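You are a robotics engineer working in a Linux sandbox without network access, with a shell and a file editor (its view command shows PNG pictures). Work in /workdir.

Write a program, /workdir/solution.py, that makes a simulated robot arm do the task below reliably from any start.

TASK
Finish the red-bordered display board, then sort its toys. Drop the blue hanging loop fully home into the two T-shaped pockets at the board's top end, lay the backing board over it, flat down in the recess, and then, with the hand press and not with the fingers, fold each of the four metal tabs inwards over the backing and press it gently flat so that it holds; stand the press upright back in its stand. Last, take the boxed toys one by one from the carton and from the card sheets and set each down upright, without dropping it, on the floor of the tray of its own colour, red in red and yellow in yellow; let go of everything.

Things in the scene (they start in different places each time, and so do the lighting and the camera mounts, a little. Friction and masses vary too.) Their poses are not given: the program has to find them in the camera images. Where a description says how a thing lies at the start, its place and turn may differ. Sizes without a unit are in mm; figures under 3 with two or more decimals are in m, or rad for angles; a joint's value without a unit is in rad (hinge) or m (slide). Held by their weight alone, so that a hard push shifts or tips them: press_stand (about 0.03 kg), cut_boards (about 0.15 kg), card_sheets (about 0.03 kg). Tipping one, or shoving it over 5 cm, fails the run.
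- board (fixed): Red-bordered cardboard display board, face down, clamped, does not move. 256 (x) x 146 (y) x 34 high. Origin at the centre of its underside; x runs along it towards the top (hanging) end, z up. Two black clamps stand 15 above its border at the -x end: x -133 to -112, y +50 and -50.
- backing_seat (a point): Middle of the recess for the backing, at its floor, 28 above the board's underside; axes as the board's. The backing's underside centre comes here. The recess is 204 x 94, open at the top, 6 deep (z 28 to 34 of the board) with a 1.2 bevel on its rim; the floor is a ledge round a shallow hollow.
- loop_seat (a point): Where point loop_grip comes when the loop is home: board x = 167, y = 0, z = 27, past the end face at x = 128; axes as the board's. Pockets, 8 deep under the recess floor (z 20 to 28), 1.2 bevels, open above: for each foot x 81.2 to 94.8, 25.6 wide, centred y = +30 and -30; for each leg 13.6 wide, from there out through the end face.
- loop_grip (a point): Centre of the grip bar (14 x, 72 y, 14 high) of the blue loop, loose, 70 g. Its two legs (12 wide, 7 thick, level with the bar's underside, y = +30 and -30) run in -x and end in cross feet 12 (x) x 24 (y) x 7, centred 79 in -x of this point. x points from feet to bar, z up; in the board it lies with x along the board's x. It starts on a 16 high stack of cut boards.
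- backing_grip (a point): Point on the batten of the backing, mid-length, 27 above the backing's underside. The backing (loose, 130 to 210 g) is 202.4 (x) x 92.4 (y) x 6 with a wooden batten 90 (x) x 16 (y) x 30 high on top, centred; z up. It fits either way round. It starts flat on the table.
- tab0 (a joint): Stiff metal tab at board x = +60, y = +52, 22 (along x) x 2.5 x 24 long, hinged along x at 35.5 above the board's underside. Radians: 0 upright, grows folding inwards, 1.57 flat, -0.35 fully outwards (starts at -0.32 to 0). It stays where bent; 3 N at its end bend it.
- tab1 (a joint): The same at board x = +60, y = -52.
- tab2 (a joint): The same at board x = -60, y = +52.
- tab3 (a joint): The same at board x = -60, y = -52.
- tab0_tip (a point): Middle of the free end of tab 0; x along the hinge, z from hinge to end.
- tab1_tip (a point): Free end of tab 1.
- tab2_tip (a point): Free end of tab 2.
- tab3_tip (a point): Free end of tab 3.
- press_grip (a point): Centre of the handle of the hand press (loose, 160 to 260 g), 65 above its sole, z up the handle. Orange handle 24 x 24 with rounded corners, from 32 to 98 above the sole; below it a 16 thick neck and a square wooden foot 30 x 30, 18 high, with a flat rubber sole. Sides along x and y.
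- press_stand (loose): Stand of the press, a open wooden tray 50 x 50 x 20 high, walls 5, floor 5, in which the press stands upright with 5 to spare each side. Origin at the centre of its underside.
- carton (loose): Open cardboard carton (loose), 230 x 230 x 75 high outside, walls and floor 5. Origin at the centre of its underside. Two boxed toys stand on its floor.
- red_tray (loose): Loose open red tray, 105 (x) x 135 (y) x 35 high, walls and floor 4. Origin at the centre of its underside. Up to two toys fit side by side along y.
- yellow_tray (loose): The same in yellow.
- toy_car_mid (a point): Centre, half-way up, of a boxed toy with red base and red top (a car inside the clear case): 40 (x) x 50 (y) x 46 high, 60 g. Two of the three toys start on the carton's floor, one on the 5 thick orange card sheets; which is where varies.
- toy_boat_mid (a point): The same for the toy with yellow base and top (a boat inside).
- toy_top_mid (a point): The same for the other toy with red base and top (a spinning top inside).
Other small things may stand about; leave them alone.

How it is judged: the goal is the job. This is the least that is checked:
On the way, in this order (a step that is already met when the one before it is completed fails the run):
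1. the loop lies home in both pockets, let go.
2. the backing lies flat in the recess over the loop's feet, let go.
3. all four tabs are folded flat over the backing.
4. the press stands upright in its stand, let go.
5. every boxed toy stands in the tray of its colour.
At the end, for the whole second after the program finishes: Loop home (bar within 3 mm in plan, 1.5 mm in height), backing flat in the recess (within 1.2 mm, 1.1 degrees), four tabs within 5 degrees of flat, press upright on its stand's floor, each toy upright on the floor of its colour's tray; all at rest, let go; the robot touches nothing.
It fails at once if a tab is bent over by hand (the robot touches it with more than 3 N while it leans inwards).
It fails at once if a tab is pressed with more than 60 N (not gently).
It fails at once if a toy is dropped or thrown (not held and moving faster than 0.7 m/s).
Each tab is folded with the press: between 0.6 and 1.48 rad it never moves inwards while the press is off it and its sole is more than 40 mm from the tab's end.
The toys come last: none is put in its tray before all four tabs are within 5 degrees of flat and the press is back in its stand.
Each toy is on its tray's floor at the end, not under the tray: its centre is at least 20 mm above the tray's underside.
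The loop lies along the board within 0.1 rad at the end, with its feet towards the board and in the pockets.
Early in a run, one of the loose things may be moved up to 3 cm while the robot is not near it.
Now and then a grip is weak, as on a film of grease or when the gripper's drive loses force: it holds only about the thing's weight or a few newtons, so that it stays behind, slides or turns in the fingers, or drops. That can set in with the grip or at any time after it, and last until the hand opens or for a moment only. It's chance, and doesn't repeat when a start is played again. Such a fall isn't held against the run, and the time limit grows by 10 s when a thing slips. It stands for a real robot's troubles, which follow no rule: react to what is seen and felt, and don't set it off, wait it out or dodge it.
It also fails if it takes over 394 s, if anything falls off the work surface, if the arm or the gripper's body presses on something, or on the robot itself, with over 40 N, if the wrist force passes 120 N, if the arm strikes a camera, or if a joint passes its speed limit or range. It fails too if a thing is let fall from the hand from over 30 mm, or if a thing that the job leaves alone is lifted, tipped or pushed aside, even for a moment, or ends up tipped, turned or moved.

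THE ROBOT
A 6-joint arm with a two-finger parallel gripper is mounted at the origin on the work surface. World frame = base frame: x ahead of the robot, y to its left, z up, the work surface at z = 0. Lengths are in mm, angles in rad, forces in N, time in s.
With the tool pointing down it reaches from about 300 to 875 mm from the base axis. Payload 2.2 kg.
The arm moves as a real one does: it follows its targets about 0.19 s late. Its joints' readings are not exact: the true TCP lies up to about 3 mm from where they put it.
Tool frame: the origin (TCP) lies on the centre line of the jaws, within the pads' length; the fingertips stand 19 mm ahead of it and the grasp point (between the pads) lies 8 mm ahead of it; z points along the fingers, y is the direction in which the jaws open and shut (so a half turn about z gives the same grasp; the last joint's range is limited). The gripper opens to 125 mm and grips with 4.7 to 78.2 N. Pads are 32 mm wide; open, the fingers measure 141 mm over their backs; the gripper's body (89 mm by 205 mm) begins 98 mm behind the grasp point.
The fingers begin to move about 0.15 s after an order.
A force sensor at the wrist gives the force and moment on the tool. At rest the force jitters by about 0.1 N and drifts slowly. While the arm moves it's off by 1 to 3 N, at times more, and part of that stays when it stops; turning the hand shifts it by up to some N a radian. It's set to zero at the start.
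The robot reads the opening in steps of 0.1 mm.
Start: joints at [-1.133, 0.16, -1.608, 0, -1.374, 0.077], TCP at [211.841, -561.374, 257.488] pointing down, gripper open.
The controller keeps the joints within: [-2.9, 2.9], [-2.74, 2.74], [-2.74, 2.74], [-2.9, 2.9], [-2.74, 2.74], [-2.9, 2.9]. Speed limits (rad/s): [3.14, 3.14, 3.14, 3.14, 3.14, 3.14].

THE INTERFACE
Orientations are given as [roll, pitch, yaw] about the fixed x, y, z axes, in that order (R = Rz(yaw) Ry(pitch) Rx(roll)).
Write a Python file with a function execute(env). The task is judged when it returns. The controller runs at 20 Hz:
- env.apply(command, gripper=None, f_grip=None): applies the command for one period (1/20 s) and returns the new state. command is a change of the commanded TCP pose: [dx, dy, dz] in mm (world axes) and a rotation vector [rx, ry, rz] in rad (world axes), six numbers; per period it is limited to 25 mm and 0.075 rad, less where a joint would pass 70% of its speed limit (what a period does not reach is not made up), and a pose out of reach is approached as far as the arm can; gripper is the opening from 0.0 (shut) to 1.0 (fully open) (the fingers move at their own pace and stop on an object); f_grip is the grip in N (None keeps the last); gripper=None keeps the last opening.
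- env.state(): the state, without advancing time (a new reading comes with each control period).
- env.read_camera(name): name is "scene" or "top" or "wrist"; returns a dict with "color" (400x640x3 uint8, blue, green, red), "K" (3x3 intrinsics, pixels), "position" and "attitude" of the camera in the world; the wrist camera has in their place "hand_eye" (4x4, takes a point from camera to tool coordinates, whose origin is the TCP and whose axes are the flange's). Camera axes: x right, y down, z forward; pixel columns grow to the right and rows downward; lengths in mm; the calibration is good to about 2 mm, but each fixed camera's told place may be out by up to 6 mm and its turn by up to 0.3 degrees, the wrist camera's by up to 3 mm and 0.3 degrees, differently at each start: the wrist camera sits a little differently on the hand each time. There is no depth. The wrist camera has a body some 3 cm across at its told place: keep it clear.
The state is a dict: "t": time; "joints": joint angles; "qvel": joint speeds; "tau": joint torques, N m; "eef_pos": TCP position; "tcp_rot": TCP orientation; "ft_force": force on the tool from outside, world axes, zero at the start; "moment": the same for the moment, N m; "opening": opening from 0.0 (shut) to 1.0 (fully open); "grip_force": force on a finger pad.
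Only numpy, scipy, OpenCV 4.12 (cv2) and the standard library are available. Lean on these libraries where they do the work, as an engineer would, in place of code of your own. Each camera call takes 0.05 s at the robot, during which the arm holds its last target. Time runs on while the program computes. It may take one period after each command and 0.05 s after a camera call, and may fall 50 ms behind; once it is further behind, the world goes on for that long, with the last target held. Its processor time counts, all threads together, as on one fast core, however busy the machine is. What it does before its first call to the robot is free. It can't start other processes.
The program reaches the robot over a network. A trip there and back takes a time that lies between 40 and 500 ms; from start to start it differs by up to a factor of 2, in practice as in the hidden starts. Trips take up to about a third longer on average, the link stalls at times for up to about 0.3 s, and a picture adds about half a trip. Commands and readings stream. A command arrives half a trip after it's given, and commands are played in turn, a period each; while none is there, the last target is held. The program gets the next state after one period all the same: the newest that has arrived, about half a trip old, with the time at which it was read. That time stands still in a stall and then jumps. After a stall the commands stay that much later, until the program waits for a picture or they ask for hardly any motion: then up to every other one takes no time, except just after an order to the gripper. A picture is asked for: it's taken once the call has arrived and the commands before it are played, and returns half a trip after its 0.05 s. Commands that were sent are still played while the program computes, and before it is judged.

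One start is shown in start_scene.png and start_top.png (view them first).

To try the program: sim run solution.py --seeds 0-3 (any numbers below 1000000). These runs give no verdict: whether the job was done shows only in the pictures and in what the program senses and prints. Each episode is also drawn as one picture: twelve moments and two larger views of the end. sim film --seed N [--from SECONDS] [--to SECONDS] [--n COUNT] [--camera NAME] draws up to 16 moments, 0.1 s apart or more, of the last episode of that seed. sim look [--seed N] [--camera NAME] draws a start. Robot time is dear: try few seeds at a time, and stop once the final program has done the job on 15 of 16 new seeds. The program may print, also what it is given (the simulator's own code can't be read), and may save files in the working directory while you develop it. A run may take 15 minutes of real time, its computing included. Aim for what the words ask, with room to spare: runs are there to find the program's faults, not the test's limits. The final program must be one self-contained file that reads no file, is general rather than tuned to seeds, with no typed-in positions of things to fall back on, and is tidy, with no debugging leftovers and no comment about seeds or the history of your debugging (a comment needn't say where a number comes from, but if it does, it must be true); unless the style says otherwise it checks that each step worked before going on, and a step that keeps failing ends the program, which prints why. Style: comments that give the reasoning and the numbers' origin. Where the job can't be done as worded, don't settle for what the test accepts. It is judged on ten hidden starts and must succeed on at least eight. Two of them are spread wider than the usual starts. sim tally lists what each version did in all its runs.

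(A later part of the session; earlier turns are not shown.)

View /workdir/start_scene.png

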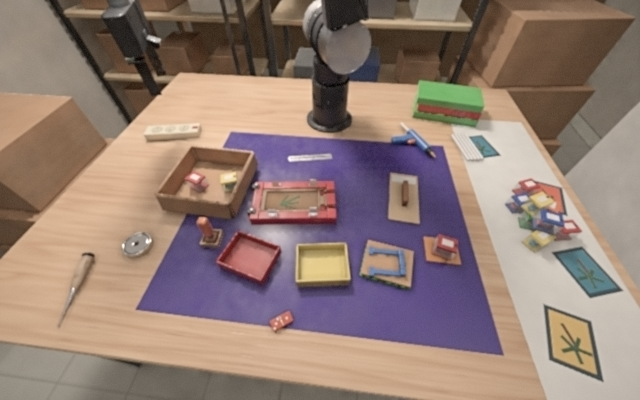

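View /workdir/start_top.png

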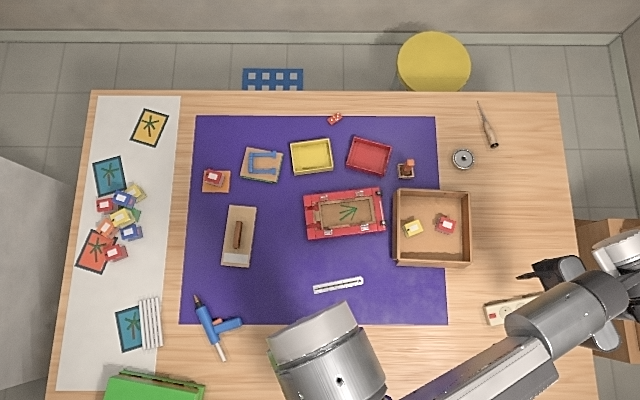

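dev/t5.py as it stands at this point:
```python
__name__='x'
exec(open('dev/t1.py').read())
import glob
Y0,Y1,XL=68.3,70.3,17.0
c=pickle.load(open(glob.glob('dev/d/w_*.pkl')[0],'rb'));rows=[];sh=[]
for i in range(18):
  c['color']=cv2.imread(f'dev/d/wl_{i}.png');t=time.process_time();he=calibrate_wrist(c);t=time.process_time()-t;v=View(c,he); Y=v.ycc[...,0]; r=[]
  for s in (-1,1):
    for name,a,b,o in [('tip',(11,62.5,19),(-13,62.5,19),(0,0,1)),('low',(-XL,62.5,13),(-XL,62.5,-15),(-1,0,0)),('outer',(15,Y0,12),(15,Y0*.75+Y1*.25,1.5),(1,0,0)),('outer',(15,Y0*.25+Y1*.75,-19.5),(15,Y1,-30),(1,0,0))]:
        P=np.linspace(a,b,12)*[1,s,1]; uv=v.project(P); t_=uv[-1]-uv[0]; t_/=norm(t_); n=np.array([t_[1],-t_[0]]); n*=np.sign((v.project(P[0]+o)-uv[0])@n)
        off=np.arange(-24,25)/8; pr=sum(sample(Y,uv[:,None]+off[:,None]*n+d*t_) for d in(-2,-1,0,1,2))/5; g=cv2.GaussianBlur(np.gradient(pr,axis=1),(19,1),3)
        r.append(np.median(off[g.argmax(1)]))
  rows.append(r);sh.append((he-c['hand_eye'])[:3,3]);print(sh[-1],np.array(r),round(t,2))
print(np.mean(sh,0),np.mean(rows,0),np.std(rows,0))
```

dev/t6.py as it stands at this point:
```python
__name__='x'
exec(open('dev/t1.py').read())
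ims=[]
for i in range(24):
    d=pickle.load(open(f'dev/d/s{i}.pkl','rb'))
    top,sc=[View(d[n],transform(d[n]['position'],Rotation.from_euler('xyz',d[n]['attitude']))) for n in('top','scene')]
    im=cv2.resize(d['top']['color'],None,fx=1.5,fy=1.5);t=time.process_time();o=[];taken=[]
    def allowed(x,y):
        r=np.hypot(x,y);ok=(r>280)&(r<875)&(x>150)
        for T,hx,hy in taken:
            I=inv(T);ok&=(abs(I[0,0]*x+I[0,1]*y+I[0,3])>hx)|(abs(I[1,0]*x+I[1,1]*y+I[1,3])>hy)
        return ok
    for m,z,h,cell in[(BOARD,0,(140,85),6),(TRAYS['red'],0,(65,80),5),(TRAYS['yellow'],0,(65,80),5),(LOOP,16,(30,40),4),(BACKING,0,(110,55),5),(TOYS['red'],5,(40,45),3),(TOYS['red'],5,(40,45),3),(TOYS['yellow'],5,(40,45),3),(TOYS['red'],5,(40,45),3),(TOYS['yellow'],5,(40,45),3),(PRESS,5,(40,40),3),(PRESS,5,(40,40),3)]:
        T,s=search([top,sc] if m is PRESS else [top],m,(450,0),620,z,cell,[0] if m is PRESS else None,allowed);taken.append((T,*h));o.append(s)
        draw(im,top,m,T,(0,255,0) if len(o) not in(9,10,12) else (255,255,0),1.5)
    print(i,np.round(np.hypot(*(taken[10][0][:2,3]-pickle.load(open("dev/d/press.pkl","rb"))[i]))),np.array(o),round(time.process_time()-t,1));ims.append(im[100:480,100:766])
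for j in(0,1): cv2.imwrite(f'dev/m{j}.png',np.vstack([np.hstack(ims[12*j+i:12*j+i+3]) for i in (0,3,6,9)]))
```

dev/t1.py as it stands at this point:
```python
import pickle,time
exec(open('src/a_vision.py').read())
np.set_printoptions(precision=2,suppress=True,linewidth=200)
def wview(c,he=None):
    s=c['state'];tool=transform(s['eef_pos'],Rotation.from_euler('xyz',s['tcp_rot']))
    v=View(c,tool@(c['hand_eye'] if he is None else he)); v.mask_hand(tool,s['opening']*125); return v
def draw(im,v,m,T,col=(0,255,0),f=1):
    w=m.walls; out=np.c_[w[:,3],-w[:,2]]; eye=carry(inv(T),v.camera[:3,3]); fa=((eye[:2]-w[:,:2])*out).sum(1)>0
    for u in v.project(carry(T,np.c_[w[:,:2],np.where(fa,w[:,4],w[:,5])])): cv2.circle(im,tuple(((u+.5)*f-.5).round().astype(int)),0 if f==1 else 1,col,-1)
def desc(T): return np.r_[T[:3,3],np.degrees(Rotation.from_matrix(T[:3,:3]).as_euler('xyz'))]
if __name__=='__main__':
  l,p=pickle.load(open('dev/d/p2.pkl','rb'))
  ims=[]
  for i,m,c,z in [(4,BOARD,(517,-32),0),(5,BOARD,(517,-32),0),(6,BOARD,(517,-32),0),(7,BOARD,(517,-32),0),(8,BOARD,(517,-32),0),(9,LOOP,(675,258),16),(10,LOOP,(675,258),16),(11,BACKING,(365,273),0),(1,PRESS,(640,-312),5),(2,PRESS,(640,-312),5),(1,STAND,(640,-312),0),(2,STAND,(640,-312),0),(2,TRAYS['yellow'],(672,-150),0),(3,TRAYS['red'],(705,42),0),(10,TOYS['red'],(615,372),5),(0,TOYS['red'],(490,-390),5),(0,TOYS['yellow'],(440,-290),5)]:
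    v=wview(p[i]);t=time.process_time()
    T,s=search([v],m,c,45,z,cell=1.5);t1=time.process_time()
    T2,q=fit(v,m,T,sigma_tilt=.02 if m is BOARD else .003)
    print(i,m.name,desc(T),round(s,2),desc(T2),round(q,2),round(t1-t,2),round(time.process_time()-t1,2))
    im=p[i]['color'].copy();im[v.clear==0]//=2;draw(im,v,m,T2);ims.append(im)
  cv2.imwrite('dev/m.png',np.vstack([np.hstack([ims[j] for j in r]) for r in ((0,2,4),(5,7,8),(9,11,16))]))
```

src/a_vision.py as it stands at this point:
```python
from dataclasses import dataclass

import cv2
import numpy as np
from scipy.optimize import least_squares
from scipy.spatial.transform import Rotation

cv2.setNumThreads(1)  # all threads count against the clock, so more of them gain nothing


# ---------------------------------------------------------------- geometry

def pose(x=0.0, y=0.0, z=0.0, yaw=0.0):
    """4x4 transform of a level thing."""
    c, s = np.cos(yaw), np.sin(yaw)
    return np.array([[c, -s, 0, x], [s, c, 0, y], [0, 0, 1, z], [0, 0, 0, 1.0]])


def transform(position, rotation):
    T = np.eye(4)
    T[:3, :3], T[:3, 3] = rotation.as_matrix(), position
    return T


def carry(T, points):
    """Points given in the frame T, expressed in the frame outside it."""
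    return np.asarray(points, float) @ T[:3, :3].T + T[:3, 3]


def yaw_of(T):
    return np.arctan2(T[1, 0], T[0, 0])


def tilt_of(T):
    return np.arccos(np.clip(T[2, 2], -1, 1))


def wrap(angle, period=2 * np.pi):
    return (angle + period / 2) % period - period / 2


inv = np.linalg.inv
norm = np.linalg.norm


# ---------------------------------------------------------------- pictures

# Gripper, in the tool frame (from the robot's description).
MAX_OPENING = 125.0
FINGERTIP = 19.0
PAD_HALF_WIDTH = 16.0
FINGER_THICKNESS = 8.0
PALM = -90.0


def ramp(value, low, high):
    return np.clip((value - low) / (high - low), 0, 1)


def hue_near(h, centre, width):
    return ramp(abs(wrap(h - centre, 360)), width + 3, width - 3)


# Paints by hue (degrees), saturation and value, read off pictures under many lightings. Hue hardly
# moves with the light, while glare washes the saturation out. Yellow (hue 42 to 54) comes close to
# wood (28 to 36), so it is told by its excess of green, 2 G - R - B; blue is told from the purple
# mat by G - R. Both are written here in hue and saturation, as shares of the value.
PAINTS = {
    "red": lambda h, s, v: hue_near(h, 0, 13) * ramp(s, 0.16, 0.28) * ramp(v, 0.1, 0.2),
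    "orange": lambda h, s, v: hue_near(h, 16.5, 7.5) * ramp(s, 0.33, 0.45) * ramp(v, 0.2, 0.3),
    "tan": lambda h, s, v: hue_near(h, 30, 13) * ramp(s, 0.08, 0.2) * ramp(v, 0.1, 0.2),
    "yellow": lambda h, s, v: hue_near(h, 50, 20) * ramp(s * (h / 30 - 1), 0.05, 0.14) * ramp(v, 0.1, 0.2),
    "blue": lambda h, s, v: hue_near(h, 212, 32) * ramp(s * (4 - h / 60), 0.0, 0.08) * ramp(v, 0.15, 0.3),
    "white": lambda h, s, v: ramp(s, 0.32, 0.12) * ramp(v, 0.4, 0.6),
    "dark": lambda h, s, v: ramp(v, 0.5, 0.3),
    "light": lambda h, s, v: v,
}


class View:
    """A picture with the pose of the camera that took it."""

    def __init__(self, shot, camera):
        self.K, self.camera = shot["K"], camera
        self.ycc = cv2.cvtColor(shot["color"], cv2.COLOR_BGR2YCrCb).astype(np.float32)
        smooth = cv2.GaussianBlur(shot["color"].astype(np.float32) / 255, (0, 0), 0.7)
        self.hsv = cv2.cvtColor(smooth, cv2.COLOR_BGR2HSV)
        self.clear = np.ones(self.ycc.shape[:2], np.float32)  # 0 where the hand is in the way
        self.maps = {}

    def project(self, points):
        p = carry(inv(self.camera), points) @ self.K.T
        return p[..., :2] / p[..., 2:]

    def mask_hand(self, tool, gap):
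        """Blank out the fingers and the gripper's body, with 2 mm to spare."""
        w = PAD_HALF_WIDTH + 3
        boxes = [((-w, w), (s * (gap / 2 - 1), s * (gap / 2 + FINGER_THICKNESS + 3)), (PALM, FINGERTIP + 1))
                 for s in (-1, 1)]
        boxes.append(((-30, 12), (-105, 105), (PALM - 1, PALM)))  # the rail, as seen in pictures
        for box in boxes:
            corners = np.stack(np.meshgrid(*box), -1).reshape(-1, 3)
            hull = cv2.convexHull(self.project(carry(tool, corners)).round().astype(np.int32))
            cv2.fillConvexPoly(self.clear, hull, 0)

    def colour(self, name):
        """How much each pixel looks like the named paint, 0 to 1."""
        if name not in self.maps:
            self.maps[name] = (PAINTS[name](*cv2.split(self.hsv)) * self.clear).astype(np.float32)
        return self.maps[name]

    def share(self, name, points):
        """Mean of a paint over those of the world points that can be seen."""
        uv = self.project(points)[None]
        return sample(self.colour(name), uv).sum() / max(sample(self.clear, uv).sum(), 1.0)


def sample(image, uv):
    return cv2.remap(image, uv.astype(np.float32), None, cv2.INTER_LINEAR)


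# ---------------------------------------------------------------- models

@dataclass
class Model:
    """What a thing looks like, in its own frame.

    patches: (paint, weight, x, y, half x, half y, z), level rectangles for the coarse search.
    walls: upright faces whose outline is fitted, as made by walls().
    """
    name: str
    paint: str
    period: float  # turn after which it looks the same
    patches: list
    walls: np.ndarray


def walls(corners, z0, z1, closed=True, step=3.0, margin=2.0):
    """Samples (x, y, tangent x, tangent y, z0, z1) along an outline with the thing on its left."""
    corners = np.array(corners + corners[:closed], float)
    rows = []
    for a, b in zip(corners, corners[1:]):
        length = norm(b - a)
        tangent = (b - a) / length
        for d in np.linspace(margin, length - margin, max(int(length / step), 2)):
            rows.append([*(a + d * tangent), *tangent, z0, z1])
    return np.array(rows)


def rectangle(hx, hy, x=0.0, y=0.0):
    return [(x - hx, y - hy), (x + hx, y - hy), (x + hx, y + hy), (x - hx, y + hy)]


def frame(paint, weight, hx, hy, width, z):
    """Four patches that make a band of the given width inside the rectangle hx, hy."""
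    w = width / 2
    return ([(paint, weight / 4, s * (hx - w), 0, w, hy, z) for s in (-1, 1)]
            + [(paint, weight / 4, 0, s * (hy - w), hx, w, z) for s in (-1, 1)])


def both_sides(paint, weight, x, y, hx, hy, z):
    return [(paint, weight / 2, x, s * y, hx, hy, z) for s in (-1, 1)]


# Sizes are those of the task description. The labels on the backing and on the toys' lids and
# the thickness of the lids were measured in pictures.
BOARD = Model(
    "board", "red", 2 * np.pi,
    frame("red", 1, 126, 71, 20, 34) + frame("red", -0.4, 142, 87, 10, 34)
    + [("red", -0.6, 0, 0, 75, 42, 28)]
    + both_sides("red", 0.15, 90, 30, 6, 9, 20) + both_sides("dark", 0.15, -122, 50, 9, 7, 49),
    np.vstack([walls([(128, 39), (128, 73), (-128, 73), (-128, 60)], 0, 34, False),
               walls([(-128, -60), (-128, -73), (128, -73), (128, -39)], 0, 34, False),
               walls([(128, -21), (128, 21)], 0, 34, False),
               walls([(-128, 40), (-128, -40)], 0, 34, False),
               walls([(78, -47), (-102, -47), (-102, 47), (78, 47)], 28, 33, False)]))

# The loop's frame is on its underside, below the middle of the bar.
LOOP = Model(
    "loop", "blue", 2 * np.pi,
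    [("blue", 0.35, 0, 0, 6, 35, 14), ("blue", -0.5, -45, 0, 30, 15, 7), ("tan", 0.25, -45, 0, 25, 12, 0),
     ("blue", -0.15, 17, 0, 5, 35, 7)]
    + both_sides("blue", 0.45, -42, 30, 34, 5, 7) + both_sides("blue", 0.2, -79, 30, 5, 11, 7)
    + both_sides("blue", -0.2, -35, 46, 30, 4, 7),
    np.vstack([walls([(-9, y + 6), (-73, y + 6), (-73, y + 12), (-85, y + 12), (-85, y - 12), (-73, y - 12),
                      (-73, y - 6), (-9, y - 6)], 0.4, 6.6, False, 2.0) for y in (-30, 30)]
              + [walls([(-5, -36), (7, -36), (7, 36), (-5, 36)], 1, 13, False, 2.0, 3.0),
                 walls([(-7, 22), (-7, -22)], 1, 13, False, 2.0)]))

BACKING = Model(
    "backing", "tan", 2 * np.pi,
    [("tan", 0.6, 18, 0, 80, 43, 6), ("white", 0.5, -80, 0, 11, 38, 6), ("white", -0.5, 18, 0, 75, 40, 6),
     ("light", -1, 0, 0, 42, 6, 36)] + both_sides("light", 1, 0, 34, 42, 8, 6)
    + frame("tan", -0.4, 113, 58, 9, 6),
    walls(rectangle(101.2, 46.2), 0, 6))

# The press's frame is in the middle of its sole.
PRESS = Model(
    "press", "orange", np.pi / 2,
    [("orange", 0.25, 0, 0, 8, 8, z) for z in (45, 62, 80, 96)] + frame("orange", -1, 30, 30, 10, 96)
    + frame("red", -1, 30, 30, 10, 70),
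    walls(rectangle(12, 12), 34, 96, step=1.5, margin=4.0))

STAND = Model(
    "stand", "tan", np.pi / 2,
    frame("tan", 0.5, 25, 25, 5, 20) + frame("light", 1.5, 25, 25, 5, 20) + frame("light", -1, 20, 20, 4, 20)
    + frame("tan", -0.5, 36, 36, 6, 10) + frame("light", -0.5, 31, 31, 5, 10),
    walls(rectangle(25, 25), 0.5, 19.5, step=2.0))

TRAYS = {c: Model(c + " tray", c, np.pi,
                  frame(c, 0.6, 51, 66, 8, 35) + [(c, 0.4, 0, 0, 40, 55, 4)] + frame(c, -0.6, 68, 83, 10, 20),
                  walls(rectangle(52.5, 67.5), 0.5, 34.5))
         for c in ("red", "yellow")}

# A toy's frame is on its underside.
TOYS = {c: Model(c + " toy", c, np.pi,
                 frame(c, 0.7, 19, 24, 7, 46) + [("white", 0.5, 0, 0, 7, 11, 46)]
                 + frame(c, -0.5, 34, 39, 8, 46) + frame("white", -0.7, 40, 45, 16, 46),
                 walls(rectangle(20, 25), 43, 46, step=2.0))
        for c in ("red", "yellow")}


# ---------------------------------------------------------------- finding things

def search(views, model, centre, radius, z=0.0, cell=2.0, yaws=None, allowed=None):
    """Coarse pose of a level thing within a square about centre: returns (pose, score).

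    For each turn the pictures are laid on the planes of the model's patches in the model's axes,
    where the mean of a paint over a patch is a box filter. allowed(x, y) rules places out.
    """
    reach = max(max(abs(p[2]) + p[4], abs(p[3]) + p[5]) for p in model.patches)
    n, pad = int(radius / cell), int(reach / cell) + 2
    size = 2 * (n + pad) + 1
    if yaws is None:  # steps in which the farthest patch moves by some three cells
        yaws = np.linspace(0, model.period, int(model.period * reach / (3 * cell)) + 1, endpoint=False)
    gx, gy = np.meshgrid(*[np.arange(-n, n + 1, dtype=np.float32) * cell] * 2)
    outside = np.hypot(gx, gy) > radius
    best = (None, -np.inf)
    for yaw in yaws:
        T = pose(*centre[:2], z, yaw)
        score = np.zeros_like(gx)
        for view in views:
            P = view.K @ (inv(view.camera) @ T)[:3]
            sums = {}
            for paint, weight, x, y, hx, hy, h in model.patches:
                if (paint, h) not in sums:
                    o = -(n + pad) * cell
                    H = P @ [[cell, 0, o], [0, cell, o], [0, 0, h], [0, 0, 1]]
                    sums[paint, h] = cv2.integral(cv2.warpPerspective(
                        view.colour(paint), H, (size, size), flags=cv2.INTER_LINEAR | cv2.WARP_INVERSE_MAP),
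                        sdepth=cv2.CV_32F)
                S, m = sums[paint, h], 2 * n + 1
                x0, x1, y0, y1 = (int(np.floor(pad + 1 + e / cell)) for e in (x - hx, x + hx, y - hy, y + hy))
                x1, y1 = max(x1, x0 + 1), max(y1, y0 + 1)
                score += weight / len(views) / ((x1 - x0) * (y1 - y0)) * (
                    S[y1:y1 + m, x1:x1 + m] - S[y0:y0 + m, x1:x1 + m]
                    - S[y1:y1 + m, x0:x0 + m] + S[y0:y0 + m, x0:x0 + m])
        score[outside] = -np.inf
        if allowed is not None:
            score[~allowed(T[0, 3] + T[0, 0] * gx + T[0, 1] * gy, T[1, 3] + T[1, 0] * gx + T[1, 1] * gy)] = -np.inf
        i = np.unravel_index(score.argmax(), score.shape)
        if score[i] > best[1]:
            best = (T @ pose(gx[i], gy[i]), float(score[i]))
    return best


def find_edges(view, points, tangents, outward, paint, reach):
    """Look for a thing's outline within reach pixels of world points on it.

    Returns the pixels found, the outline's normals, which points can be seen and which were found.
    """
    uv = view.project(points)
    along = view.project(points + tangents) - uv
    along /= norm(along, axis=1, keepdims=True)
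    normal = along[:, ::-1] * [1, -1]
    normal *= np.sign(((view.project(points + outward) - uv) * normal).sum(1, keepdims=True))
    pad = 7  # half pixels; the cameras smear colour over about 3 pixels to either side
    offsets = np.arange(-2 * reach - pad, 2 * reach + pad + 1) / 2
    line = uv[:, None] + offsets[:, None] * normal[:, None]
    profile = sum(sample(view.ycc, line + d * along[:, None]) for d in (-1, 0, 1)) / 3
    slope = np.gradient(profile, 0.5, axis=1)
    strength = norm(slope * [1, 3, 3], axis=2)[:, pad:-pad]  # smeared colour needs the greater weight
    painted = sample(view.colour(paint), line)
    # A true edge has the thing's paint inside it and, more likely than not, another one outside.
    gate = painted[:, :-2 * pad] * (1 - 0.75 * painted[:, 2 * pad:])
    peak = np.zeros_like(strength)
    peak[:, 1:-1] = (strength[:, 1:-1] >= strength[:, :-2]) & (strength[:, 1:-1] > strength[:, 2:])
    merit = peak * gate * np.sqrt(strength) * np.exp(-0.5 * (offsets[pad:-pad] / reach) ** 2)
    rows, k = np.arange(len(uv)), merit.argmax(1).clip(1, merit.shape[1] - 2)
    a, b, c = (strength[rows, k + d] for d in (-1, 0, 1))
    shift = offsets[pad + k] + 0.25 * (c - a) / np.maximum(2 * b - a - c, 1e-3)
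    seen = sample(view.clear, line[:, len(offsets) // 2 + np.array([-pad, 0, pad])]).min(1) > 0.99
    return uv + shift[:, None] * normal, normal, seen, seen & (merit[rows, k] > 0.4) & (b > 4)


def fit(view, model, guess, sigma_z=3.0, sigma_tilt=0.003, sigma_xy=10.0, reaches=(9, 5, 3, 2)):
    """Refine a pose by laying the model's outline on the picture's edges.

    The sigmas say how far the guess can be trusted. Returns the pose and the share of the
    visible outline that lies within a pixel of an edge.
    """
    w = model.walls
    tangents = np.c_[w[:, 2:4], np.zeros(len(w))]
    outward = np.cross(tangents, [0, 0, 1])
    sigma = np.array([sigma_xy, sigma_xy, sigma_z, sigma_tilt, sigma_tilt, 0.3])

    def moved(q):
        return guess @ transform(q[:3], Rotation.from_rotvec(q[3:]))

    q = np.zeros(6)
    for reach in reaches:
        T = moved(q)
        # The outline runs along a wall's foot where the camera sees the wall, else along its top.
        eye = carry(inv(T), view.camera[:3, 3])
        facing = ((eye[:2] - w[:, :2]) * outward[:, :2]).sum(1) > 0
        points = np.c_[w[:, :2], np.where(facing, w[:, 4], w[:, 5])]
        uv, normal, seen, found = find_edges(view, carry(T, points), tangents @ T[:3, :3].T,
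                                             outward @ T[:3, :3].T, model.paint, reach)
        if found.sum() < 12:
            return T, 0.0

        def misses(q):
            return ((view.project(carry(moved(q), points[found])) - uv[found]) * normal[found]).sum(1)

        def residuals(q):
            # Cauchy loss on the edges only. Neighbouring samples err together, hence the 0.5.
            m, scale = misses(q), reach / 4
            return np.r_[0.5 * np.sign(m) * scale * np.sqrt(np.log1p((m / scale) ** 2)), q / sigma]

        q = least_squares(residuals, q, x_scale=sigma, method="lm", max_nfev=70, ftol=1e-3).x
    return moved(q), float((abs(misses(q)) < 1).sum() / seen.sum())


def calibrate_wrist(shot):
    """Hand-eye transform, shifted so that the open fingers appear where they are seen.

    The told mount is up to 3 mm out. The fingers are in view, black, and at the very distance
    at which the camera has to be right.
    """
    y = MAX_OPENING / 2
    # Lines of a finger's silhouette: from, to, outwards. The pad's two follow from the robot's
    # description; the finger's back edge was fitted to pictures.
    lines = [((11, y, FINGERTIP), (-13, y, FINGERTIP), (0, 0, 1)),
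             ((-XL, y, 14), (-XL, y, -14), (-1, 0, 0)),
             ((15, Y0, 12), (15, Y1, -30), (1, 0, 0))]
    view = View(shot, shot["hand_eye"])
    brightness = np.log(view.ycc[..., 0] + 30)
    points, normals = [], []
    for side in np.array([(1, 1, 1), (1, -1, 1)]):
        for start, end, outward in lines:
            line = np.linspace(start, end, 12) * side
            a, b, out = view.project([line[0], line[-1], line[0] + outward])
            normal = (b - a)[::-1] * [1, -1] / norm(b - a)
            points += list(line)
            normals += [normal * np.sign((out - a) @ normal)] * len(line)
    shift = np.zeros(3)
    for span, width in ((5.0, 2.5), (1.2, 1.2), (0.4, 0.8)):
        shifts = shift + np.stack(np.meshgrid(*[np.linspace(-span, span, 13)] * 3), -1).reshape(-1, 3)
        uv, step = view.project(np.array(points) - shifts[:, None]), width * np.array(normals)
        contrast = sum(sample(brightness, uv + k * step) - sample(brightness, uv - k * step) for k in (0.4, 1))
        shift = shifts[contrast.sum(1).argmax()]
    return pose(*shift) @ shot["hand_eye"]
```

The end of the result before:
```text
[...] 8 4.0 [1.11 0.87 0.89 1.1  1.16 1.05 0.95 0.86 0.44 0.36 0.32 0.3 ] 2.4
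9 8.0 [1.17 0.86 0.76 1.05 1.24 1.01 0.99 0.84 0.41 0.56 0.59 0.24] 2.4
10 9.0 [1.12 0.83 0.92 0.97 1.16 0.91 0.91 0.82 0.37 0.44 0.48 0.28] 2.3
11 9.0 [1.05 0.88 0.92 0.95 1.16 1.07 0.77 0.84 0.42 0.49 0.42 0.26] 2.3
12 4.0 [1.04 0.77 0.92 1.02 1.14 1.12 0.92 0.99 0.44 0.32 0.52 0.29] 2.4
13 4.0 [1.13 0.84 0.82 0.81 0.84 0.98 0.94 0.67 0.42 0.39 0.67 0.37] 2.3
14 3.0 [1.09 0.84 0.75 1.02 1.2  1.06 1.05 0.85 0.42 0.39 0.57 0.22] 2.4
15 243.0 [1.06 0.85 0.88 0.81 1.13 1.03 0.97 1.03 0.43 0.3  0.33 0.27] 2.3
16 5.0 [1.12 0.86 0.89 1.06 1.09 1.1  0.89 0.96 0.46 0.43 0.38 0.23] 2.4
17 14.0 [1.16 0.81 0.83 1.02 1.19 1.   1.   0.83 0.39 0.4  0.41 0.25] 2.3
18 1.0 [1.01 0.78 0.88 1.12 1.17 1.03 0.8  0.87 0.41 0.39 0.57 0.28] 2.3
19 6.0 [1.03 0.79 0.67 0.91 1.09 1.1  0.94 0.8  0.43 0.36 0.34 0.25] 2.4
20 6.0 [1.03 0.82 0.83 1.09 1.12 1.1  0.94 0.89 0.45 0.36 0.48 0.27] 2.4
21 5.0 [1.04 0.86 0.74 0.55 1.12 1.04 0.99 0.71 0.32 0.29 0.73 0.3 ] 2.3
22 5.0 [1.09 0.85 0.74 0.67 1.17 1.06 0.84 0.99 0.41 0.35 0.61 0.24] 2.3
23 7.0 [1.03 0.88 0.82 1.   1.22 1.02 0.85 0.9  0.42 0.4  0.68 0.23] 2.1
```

```bash
cd /workdir; python3 - <<'E'
s=open('src/a_vision.py').read()
s=s.replace('''frame("orange", -1, 30, 30, 10, 96)
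    + frame("red", -1, 30, 30, 10, 70),''','''frame("orange", -1, 32, 32, 10, 96),''')
s=s.replace('''[("white", 0.5, 0, 0, 7, 11, 46)]
                 + frame(c, -0.5, 34, 39, 8, 46) + frame("white", -0.7, 40, 45, 16, 46),''','''[("white", 0.3, 0, 0, 7, 11, 46)]
                 + frame(c, -0.6, 36, 41, 8, 46) + frame("tan", 0.3, 36, 42, 9, 5)
                 + frame("white", -0.2, 50, 55, 16, 5),''')
a=s.index("    shift = np.zeros(3)");b=s.index("    return pose(*shift)")
s=s[:a]+'''    shift = np.zeros(3)
    for span, count, width in ((7.0, 19, 1.5), (1.2, 11, 0.8), (0.3, 7, 0.8)):
        shifts = shift + np.stack(np.meshgrid(*[np.linspace(-span, span, count)] * 3), -1).reshape(-1, 3)
        uv = view.project(np.array(points) - shifts[:, None])
        # Outside it must stay bright for some pixels, which it does not between a pad's ribs.
        outside = np.min([sample(brightness, uv + k * np.array(normals)) for k in width + np.arange(4)], 0)
        contrast = outside - sample(brightness, uv - width * np.array(normals))
        shift = shifts[np.tanh(contrast / 25).sum(1).argmax()]
'''+s[b:]
s=s.replace("np.log(view.ycc[..., 0] + 30)","view.ycc[..., 0].copy()")
s=s.replace("((7.0, 19, 1.5), (1.2, 11, 0.8), (0.3, 7, 0.8))","((7.0, 19, 1.5), (1.5, 13, 0.6), (0.3, 7, 0.4))")
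open('src/a_vision.py','w').write(s)
E
python3 dev/t5.py;python3 dev/t6.py
```

```text
[ 0.   -0.35  3.13] [-0.19 -0.12 -0.38 -0.62  0.75 -0.12  0.62  1.12] 0.11
[-0.83  2.58  2.09] [-0.19  0.5  -2.06 -1.62  0.    0.25  0.    0.25] 0.08
[0.35 0.15 2.88] [ 0.   -0.12 -0.38 -0.75  0.38  0.    0.38  0.62] 0.07
[-1.91  0.53  5.44] [-0.12  0.12 -0.62 -0.88  1.38 -0.06  0.5   1.  ] 0.07
[-2.33  0.25 -0.25] [-0.31 -0.25 -0.69 -0.81  0.75  0.25  0.38  0.62] 0.08
[-3.99 -0.25  0.76] [ 0.12 -0.25 -0.38 -0.5   0.06  0.19  0.12  0.25] 0.09
[-1.46 -0.35  5.62] [ 0.25  0.06 -0.5  -0.62  0.94 -0.06  0.5   0.88] 0.08
[-1.31  0.93  2.19] [-3.   -0.5  -0.62 -0.38  0.5   0.25  0.5   0.75] 0.08
[-1.03  1.56  4.36] [ 0.25 -0.12 -0.5  -0.44  0.38  0.    0.38  0.5 ] 0.08
[-1.81 -0.88  2.64] [ 0.   -0.31  1.06 -0.38  0.44  0.06  0.25  0.25] 0.07
[0.   2.33 0.53] [-1.38 -0.31 -0.38 -0.5   0.62  0.31  0.25  0.75] 0.07
[ 0.53 -0.63  2.41] [-0.19 -0.12 -0.38 -0.31  0.75  0.25  0.5   0.38] 0.06
[-2.48  0.78  4.06] [ 0.   -0.38 -0.12 -0.25  0.25  0.    0.38  0.62] 0.06
[-1.81 -1.03  4.81] [ 0.    0.19 -0.69 -0.56  0.19 -0.19  0.5   0.5 ] 0.07
[-1.38  0.35  3.76] [ 0.12  1.75 -3.   -3.   -0.06  0.   -0.25 -0.06] 0.06
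[-2.78  3.71  5.24] [ 0.    1.81 -0.88 -3.    0.    0.25 -0.25  0.25] 0.08
[0.   0.93 2.97] [ 0.   -0.12 -0.25 -0.12  0.    0.25  0.25  0.62] 0.07
[-3.39  1.03  5.44] [ 0.   -0.25 -0.62 -0.06  0.5  -0.06  0.38  0.5 ] 0.07
[-1.42  0.65  3.23] [-0.26  0.09 -0.63 -0.82  0.43  0.09  0.3   0.55] [0.75 0.64 0.79 0.84 0.38 0.16 0.24 0.29]
0 2.0 [1.1  0.87 0.9  1.   1.24 1.08 0.96 1.15 0.56 0.47 0.64 0.34] 3.5
1 2.0 [1.07 0.85 0.91 0.99 1.23 1.08 0.96 1.07 0.57 0.47 0.59 0.32] 3.0
2 7.0 [1.05 0.78 0.8  1.03 1.19 1.15 0.96 1.12 0.57 0.5  0.8  0.33] 2.9
3 6.0 [1.08 0.86 0.77 0.94 1.15 1.15 1.14 0.63 0.57 0.53 0.7  0.34] 3.2
4 5.0 [1.01 0.83 0.82 1.03 1.16 1.19 1.19 0.92 0.57 0.57 0.47 0.35] 3.2
5 3.0 [1.11 0.84 0.85 1.11 1.16 1.04 1.01 1.07 0.54 0.44 0.72 0.29] 3.1
6 8.0 [1.08 0.81 0.85 1.04 1.17 1.09 1.08 0.97 0.56 0.5  0.74 0.31] 3.2
7 6.0 [1.08 0.86 0.83 0.94 1.2  1.18 0.94 1.14 0.6  0.52 0.8  0.28] 3.2
8 6.0 [1.11 0.87 0.89 1.1  1.16 1.16 1.08 1.04 0.54 0.54 0.54 0.33] 3.4
9 8.0 [1.17 0.86 0.76 1.05 1.24 1.11 1.01 1.06 0.51 0.52 0.77 0.34] 3.1
10 9.0 [1.12 0.83 0.92 0.97 1.16 1.06 0.96 1.06 0.55 0.49 0.65 0.34] 3.2
11 12.0 [1.05 0.88 0.92 0.95 1.16 1.15 0.82 1.07 0.57 0.55 0.55 0.33] 3.1
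12 4.0 [1.04 0.77 0.92 1.02 1.14 1.2  0.94 1.12 0.56 0.54 0.66 0.34] 3.2
13 4.0 [1.13 0.84 0.82 0.81 0.84 1.12 1.08 0.83 0.57 0.52 0.78 0.48] 3.2
14 3.0 [1.09 0.84 0.75 1.02 1.2  1.16 1.16 0.94 0.58 0.52 0.69 0.3 ] 3.2
15 6.0 [1.06 0.85 0.88 0.81 1.13 1.11 1.   1.2  0.54 0.5  0.4  0.35] 3.3
16 5.0 [1.12 0.86 0.89 1.06 1.09 1.17 0.89 1.1  0.62 0.55 0.54 0.27] 3.1
17 16.0 [1.16 0.81 0.83 1.02 1.19 1.14 1.12 0.96 0.56 0.43 0.52 0.3 ] 3.1
18 2.0 [1.01 0.78 0.88 1.12 1.17 1.15 0.8  1.07 0.58 0.51 0.69 0.32] 3.2
19 5.0 [1.03 0.79 0.67 0.91 1.09 1.19 0.9  0.95 0.58 0.56 0.45 0.33] 2.9
20 6.0 [1.03 0.82 0.83 1.09 1.12 1.18 0.94 1.07 0.57 0.57 0.63 0.32] 2.8
21 5.0 [1.04 0.86 0.74 0.55 1.12 1.16 1.12 0.88 0.56 0.54 0.78 0.4 ] 2.9
22 5.0 [1.09 0.85 0.74 0.67 1.17 1.18 0.89 1.17 0.57 0.52 0.73 0.33] 2.8
23 9.0 [1.03 0.88 0.82 1.   1.22 1.13 0.86 1.11 0.55 0.49 0.84 0.29] 3.0
```

```bash
cd /workdir; sed -i 's/(-XL, y, 14), (-XL, y, -14)/(-17, y, 14), (-17, y, -14)/; s/(15, Y0, 12), (15, Y1, -30)/(15, 68.3, 12), (15, 70.3, -30)/' src/a_vision.py
cat > dev/rec.py <<'E'


_execute = execute
def execute(env):
    import pickle, time
    class Rec:
        def __init__(s): s.log=[]; s.pics=[]; s.c=np.zeros(3)
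        def apply(s,c,gripper=None,f_grip=None):
            st=env.apply(c,gripper=gripper,f_grip=f_grip); s.c=s.c+np.array(c[:3]); s.log.append((s.c,gripper,st)); return st
        def state(s): return env.state()
        def read_camera(s,n):
            c=env.read_camera(n); s.pics.append(dict(c,name=n,state=env.state())); return c
    r=Rec()
    try: _execute(r)
    finally:
        k=int([c for c in r.pics if c['name']=='top'][0]['position'][0]*1000)
        pickle.dump((r.log,r.pics),open(f'/workdir/dev/d/run_{k}.pkl','wb')); print('key',k)
E
cat > src/b_arm.py <<'E'


# ---------------------------------------------------------------- the arm

PERIOD = 0.05
TIME_LIMIT = 394.0


class Setback(Exception):
    """Something did not work; the step may be tried again."""


class Dropped(Setback):
    """The thing has left the fingers."""


def down(yaw):
    """Orientation of the tool pointing straight down, its x axis (the camera's side) at yaw."""
    return Rotation.from_euler("xyz", [np.pi, 0, yaw])


class Arm:
    """Motion, touch and pictures. Keeps the commanded pose, as the controller takes only changes.

    The orientation is a yaw, never wrapped so that the last joint is not wound up, and a lean
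    (a rotation vector in world axes) on top of it.
    """

    def __init__(self, env):
        self.env = env
        self.hand_eye = calibrate_wrist(env.read_camera("wrist"))
        self.state = env.state()
        self.yaw = self.state["tcp_rot"][2]
        self.adopt_reading()
        self.width = None  # of the thing held

    def adopt_reading(self):
        """Take the reading for the commanded pose: at rest and unloaded the two agree."""
        self.position = np.array(self.state["eef_pos"], float)
        self.lean = (Rotation.from_euler("xyz", self.state["tcp_rot"]) * down(self.yaw).inv()).as_rotvec()

    @property
    def tool(self):
        return transform(self.state["eef_pos"], Rotation.from_euler("xyz", self.state["tcp_rot"]))

    @property
    def gap(self):
        return self.state["opening"] * MAX_OPENING

    def step(self, position=None, yaw=None, lean=None, **gripper):
        before = Rotation.from_rotvec(self.lean) * down(self.yaw)
        position = self.position if position is None else np.array(position, float)
        self.yaw = self.yaw if yaw is None else yaw
        self.lean = self.lean if lean is None else lean
        turn = (Rotation.from_rotvec(self.lean) * down(self.yaw) * before.inv()).as_rotvec()
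        self.state = self.env.apply(np.r_[position - self.position, turn], **gripper)
        self.position = position
        if self.width is not None and self.gap < self.width - 5:
            self.width = None
            raise Dropped("the fingers have closed on nothing")

    def wait(self, seconds):
        for _ in range(round(seconds / PERIOD)):
            self.step()

    def move(self, position, yaw=None, lean=(0, 0, 0), speed=250.0):
        """Straight line with a smooth start and stop; returns when the last command is sent."""
        start = np.r_[self.position, self.yaw, self.lean]
        change = np.r_[position, self.yaw if yaw is None else yaw, lean] - start
        distance = norm(change[:3])
        # Peak rates are 1.5 times the mean: under the controller's 500 mm/s and 1.5 rad/s.
        seconds = max(distance / speed, (abs(change[3]) + norm(change[4:])) / 0.9, np.sqrt(distance / 150))
        for u in np.linspace(0, 1, int(seconds / PERIOD) + 2)[1:]:
            q = start + u * u * (3 - 2 * u) * change
            self.step(q[:3], q[3], q[4:])

    def settle(self, tolerance=0.4):
        """Wait for the readings to reach the commanded pose. False if they do not in 2.5 s."""
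        good = 0
        target = Rotation.from_rotvec(self.lean) * down(self.yaw)
        for _ in range(50):
            self.step()
            turn = (Rotation.from_euler("xyz", self.state["tcp_rot"]) * target.inv()).magnitude()
            near = norm(self.state["eef_pos"] - self.position) < tolerance and turn < tolerance / 150
            good = good + 1 if near else 0
            if good == 3:
                return True
        return False

    def rest_force(self):
        """The force reading at rest, which is the zero for the touch that follows."""
        forces = []
        for _ in range(4):
            self.step()
            forces.append(self.state["ft_force"])
        return np.mean(forces, 0)

    def set_gap(self, gap, force=30.0):
        self.width = None
        self.step(gripper=gap / MAX_OPENING, f_grip=force)

    def fingers_at_rest(self):
        """Wait for the fingers to move and stop again."""
        gaps = [self.gap]
        while len(gaps) < 50 and not (len(gaps) > 5 and abs(gaps[-1] - gaps[0]) > 1 and np.ptp(gaps[-5:]) < 0.25):
            self.step()
            gaps.append(self.gap)

    def look(self):
        """Wrist picture, taken at rest."""
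        if not self.settle():
            self.adopt_reading()
        shot = self.env.read_camera("wrist")
        self.state = self.env.state()
        view = View(shot, self.tool @ self.hand_eye)
        view.mask_hand(self.tool, self.gap)
        return view

    def fixed_view(self, name):
        shot = self.env.read_camera(name)
        return View(shot, transform(shot["position"], Rotation.from_euler("xyz", shot["attitude"])))
E
cat > dev/e1.py <<'E'
def desc(T): return np.r_[T[:3,3],np.degrees(Rotation.from_matrix(T[:3,:3]).as_euler('xyz'))]
def execute(env):
    np.set_printoptions(precision=2,suppress=True,linewidth=200)
    a=Arm(env); a.fixed_view('top')
    def hover(T,z,yaw,off=40): a.move([T[0,3]-off*np.cos(yaw),T[1,3]-off*np.sin(yaw),z],yaw)
    def touch(z_end,speed,thr):
        f0=a.rest_force()
        while a.position[2]>z_end:
            a.step(a.position-[0,0,speed*PERIOD])
            if a.state['ft_force'][2]-f0[2]>thr: break
        zc=a.state['eef_pos'][2]; print('touch',a.state['t'],zc,a.position[2])
        for i in range(12):
            a.wait(.15); print('   ',a.state['eef_pos']-a.position,a.state['ft_force']-f0,a.state['moment'])
        return zc
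    def pick(T,m,h,yaw,gap,force):
        a.set_gap(gap); a.move([*T[:2,3],T[2,3]+h+40],yaw); a.move([*T[:2,3],T[2,3]+h],speed=60); a.settle()
        held=inv(a.tool)@T; a.set_gap(0,force); a.fingers_at_rest(); print('gap',a.gap,a.state['grip_force']); return held
    def inhand(v,m,held):
        T,q=fit(v,m,a.tool@held,sigma_tilt=.01); print('held',m.name,desc(inv(a.tool@held)@T),q); return inv(a.tool)@T
    def goto(target,held,dz,near):
        T=target@inv(held); yaw=near+wrap(yaw_of(T)-near); a.move(T[:3,3]+[0,0,dz],yaw); return T
    B=pose(508,-32,0,1.43)
    hover(B,140,-0.14); B,q=fit(a.look(),BOARD,B); print(desc(B),q)
    L=pose(669,255,16,.754); hover(L,100,.754-np.pi/2); L,q=fit(a.look(),LOOP,L); print(desc(L),q)
    held=pick(L,LOOP,21.5,yaw_of(L)-np.pi/2,40,50)
    a.move(a.position+[0,0,24],speed=60); held=inhand(a.look(),LOOP,held)
    S=B@pose(167,0,20); goto(S,held,20,-.14); v=a.look(); held=inhand(v,LOOP,held); B2,q=fit(v,BOARD,B); print(desc(B2),q)
    S=B2@pose(167,0,20); T=goto(S,held,12,-.14); a.settle(); print('expect',T[2,3]); z=touch(T[2,3]-3,3,4)
    a.move([*a.position[:2],z+.3]); a.set_gap(34); a.fingers_at_rest(); a.move(a.position+[0,0,60]); v=a.look()
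    L,q=fit(v,LOOP,S,sigma_tilt=.05); B2,q2=fit(v,BOARD,B); print('loop in board',desc(inv(B2)@L),q,q2)
    K=pose(368.4,287.9,0,-.285); hover(K,130,-.285,55); K,q=fit(a.look(),BACKING,K); print(desc(K),q)
    held=pick(K,BACKING,35,yaw_of(K),44,60)
    a.move(a.position+[0,0,68],speed=80); held=inhand(a.look(),BACKING,held)
    goto(B@pose(18,0,28),held,38,1.43); v=a.look(); held=inhand(v,BACKING,held); B2,q=fit(v,BOARD,B); print(desc(B2),q)
    S=B2@pose(0,0,28); goto(S,held,38,1.43); a.settle(); T=goto(S,held,10,1.43); a.settle(); print('expect',T[2,3]); z=touch(T[2,3]-3,3,5)
    a.move([*a.position[:2],z+.3]); a.set_gap(36); a.fingers_at_rest(); a.move(a.position+[0,0,75]); a.set_gap(125); hover(B,140,-.14); v=a.look()
    K,q=fit(v,BACKING,S,sigma_tilt=.05); B2,q2=fit(v,BOARD,B); print('backing in board',desc(inv(B2)@K),q,q2)
    P=pose(635.5,-317.5,5,1.34); hover(P,150,1.34,60); v=a.look(); P,q=fit(v,PRESS,P); St,q2=fit(v,STAND,pose(635.5,-317.5,0,1.34)); print(desc(P),q,desc(St),q2)
    held=pick(P,PRESS,73,yaw_of(St),44,70)
    a.move(a.position+[0,0,85],speed=80); held=inhand(a.look(),PRESS,held)
    goto(B@pose(60,82,66),held,24,1.43);goto(B@pose(60,82,46),held,0,1.43);v=a.look();B2,q=fit(v,BOARD,B); print(desc(B2),q)
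    f0=a.rest_force(); d=-B2[:3,1]
    for i in range(56):
        a.step(a.position+d*.75)
        if i%3==0: print('  ',carry(inv(B2),(a.tool@held)[:3,3]),a.state['ft_force']-f0)
    a.look(); print('expect',(B2@pose(60,40,36.75)@inv(held))[2,3]); z=touch(a.position[2]-12,3,9)
    a.move(a.position+[0,0,30]); a.look(); a.move(a.position+[0,0,30]); a.look()
E
cat src/a_vision.py src/b_arm.py dev/e1.py dev/rec.py > dev/run.py; sim run dev/run.py --seeds 0
cat > dev/pics.py <<'E'
import pickle,cv2,numpy as np,sys
l,p=pickle.load(open(f'dev/d/run_{sys.argv[1]}.pkl','rb'))
t0,t1=(float(x) for x in sys.argv[2:4]) if len(sys.argv)>2 else (0,999)
ims=[]
for i,c in enumerate(p):
    if t0<=c['state']['t']<=t1:
        m=c['color'].copy();cv2.putText(m,f"{i} t={c['state']['t']:.0f}",(5,392),0,.8,(255,255,255),2);ims.append(m)
n=3 if len(ims)<=12 else 4
ims+=[0*ims[0]]*(-len(ims)%n)
m=np.vstack([np.hstack(ims[i:i+n]) for i in range(0,len(ims),n)])
cv2.imwrite('dev/m.png',m if n==3 else cv2.resize(m,None,fx=.7,fy=.7,interpolation=cv2.INTER_AREA))
E
python3 dev/pics.py 224448 8 999
```

View /workdir/dev/m.png

```text
seed 0: ran (91.85 s, 0.2 s of it while the program computed)
  peaks (forces smoothed over 0.04 s; joint_speed as a share of its limit): {'wrist_N': 18.63, 'joint_speed': 0.59}
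  printed:
    [507.62 -30.8    0.28   0.01  -0.    81.87] 0.8739255014326648
    [669.65 256.25  12.78   0.01  -0.01  43.11] 0.8645418326693227
    gap 13.73160588611644 53.654620648998105
    held loop [ 0.75  0.55 -0.09  0.18 -0.07 -0.08] 0.828125
    held loop [-0.04  0.14  0.09  0.13  0.06  0.22] 0.8020833333333334
    [508.99 -34.57  -1.65  -0.05  -0.01  81.95] 0.8958333333333334
    expect 40.42432538541868
    touch 25.725 45.42120363738777 43.12432538541877
        [0.11 0.51 1.91] [-2.61  3.36  5.71] [ 0.45  0.81 -0.03]
        [0.13 0.65 1.55] [-2.93  3.95  7.08] [ 0.54  0.91 -0.03]
        [0.14 0.69 1.31] [-3.33  4.37  8.26] [ 0.52  1.02 -0.05]
        [0.15 0.71 1.11] [-3.87  4.44  9.48] [ 0.47  1.13 -0.07]
        [0.15 0.71 1.04] [-4.01  4.38  9.79] [ 0.46  1.16 -0.07]
        [0.15 0.71 1.03] [-3.79  4.27 10.  ] [ 0.45  1.19 -0.07]
        [0.17 0.71 1.04] [-4.02  4.59  9.82] [ 0.46  1.17 -0.06]
        [0.17 0.72 1.05] [-3.96  4.48  9.9 ] [ 0.46  1.16 -0.06]
        [0.17 0.72 1.05] [-3.96  4.48  9.9 ] [ 0.46  1.16 -0.06]
        [0.17 0.72 1.04] [-4.12  4.57  9.9 ] [ 0.46  1.18 -0.07]
        [0.17 0.72 1.03] [-3.87  4.45  9.81] [ 0.45  1.17 -0.06]
        [0.17 0.72 1.04] [-3.95  4.52  9.88] [ 0.44  1.18 -0.07]
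    loop in board [168.43  -0.91  19.1   -1.27   0.85   0.11] 0.70995670995671 0.9732142857142857
    [368.3  288.48  -3.85  -0.    -0.01 -16.39] 1.0
    gap 15.750959692898272 59.99538838863373
    held backing [ 0.5   0.48  0.22 -0.   -0.2   0.08] 0.9682539682539683
    held backing [ 0.18  0.15 -0.01  0.    0.13  0.01] 0.9603174603174603
    [508.45 -35.22   0.19   0.01   0.    81.88] 0.5579399141630901
    expect 63.124807709830996
    touch 52.5417 62.313230503202504 60.0748077098307
        [ 0.01 -0.05  1.76] [-0.12 -0.18 -0.29] [-0.31  0.17  0.1 ]
        [ 0.   -0.05  1.31] [ 0.35 -0.15 -0.17] [-0.3   0.17  0.11]
        [ 0.   -0.04  0.86] [-0.12 -0.06  0.1 ] [-0.3   0.17  0.11]
        [ 0.   -0.05  0.4 ] [-0.21  0.11  0.22] [-0.29  0.17  0.11]
        [-0.04 -0.05  0.06] [ 0.04 -0.11  0.03] [-0.3   0.16  0.1 ]
        [ 0.02 -0.05  0.03] [ 0.06 -0.04  0.3 ] [-0.3   0.17  0.1 ]
        [ 0.02 -0.05  0.02] [0.03 0.05 0.07] [-0.29  0.16  0.1 ]
        [ 0.02 -0.05  0.03] [-0.02 -0.05  0.22] [-0.3   0.16  0.09]
        [ 0.02 -0.05  0.02] [ 0.   -0.12  0.19] [-0.28  0.17  0.09]
        [ 0.02 -0.05  0.02] [ 0.01 -0.04  0.07] [-0.29  0.16  0.1 ]
        [ 0.02 -0.05  0.02] [ 0.1  -0.03  0.13] [-0.29  0.17  0.1 ]
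        [ 0.02 -0.05  0.02] [-0.03 -0.01  0.19] [-0.29  0.18  0.09]
    backing in board [-0.57  0.5  23.41 -0.2  -0.06 -0.05] 1.0 0.7914285714285715
    [ 637.78 -319.38    6.48   -0.03   -0.02   75.96] 0.765625 [ 636.83 -319.53   -1.27   -0.      0.     76.75] 1.0
    gap 23.52547184900832 69.98917579650879
    held press [ 2.07 -0.55 -0.31  0.    0.04 -4.52] 0.3076923076923077
    [508.57 -34.44  -0.7    0.04  -0.    82.05] 0.7441860465116279
       [63.82 83.26 46.94] [-0.01  0.03  0.04]
       [63.81 83.26 46.94] [ 0.04  0.02 -0.13]
       [63.81 83.26 46.94] [-0.04 -0.03 -0.11]
       [63.81 83.26 46.94] [ 0.07  0.15 -0.02]
       [63.73 83.46 46.5 ] [0.53 0.26 0.36]
       [63.92 82.95 45.64] [-0.19  0.34 -0.5 ]
       [64.26 79.36 46.51] [ 0.19 -0.26 -0.02]
       [63.98 76.87 46.69] [-0.25  0.06  0.23]
       [63.84 74.42 46.81] [ 0.17 -0.04 -0.08]
       [63.74 72.52 46.81] [-1.4   0.25  0.33]
       [63.31 71.87 46.19] [-2.9   0.35  0.02]
       [63.34 69.18 46.5 ] [-2.98  0.3   0.53]
       [63.45 67.08 46.57] [-4.83  0.06  1.23]
       [63.42 65.83 46.54] [-6.85  0.4   3.51]
       [63.4  63.83 46.44] [-7.37  0.87  3.02]
       [63.33 62.17 46.12] [-7.02  1.39  1.74]
       [63.28 60.7  45.71] [-7.48  1.53  0.93]
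       [63.19 57.18 46.17] [-5.63 -0.41  2.58]
       [64.18 51.4  47.22] [-2.2   0.42  2.5 ]
    expect 109.49928448069811
    touch 83.7 112.60122873863934 109.64526394131032
        [ 0.2  -0.14  2.93] [-1.08  0.26 11.83] [-0.25  0.44  0.09]
        [ 0.25 -0.14  2.91] [-1.68  0.26 14.1 ] [-0.23  0.62  0.09]
        [ 0.28 -0.14  2.87] [-2.33  0.26 16.49] [-0.2   0.83  0.08]
        [ 0.33 -0.14  2.85] [-2.76  0.46 18.68] [-0.18  1.03  0.1 ]
        [ 0.33 -0.14  2.84] [-2.96  0.41 19.21] [-0.17  1.07  0.09]
        [ 0.34 -0.15  2.84] [-3.18  0.52 19.31] [-0.17  1.08  0.1 ]
        [ 0.34 -0.15  2.84] [-3.11  0.35 19.46] [-0.18  1.08  0.09]
        [ 0.34 -0.14  2.83] [-3.11  0.45 19.43] [-0.19  1.09  0.09]
        [ 0.35 -0.14  2.84] [-3.04  0.36 19.26] [-0.18  1.08  0.09]
        [ 0.35 -0.14  2.84] [-3.18  0.39 19.39] [-0.17  1.08  0.1 ]
        [ 0.34 -0.14  2.84] [-3.26  0.54 19.46] [-0.18  1.08  0.09]
        [ 0.35 -0.14  2.84] [-3.17  0.41 19.27] [-0.18  1.08  0.09]
    key 224448
seed 0 drawn, picture: /workdir/pics/film_47_0.png
1 run
```

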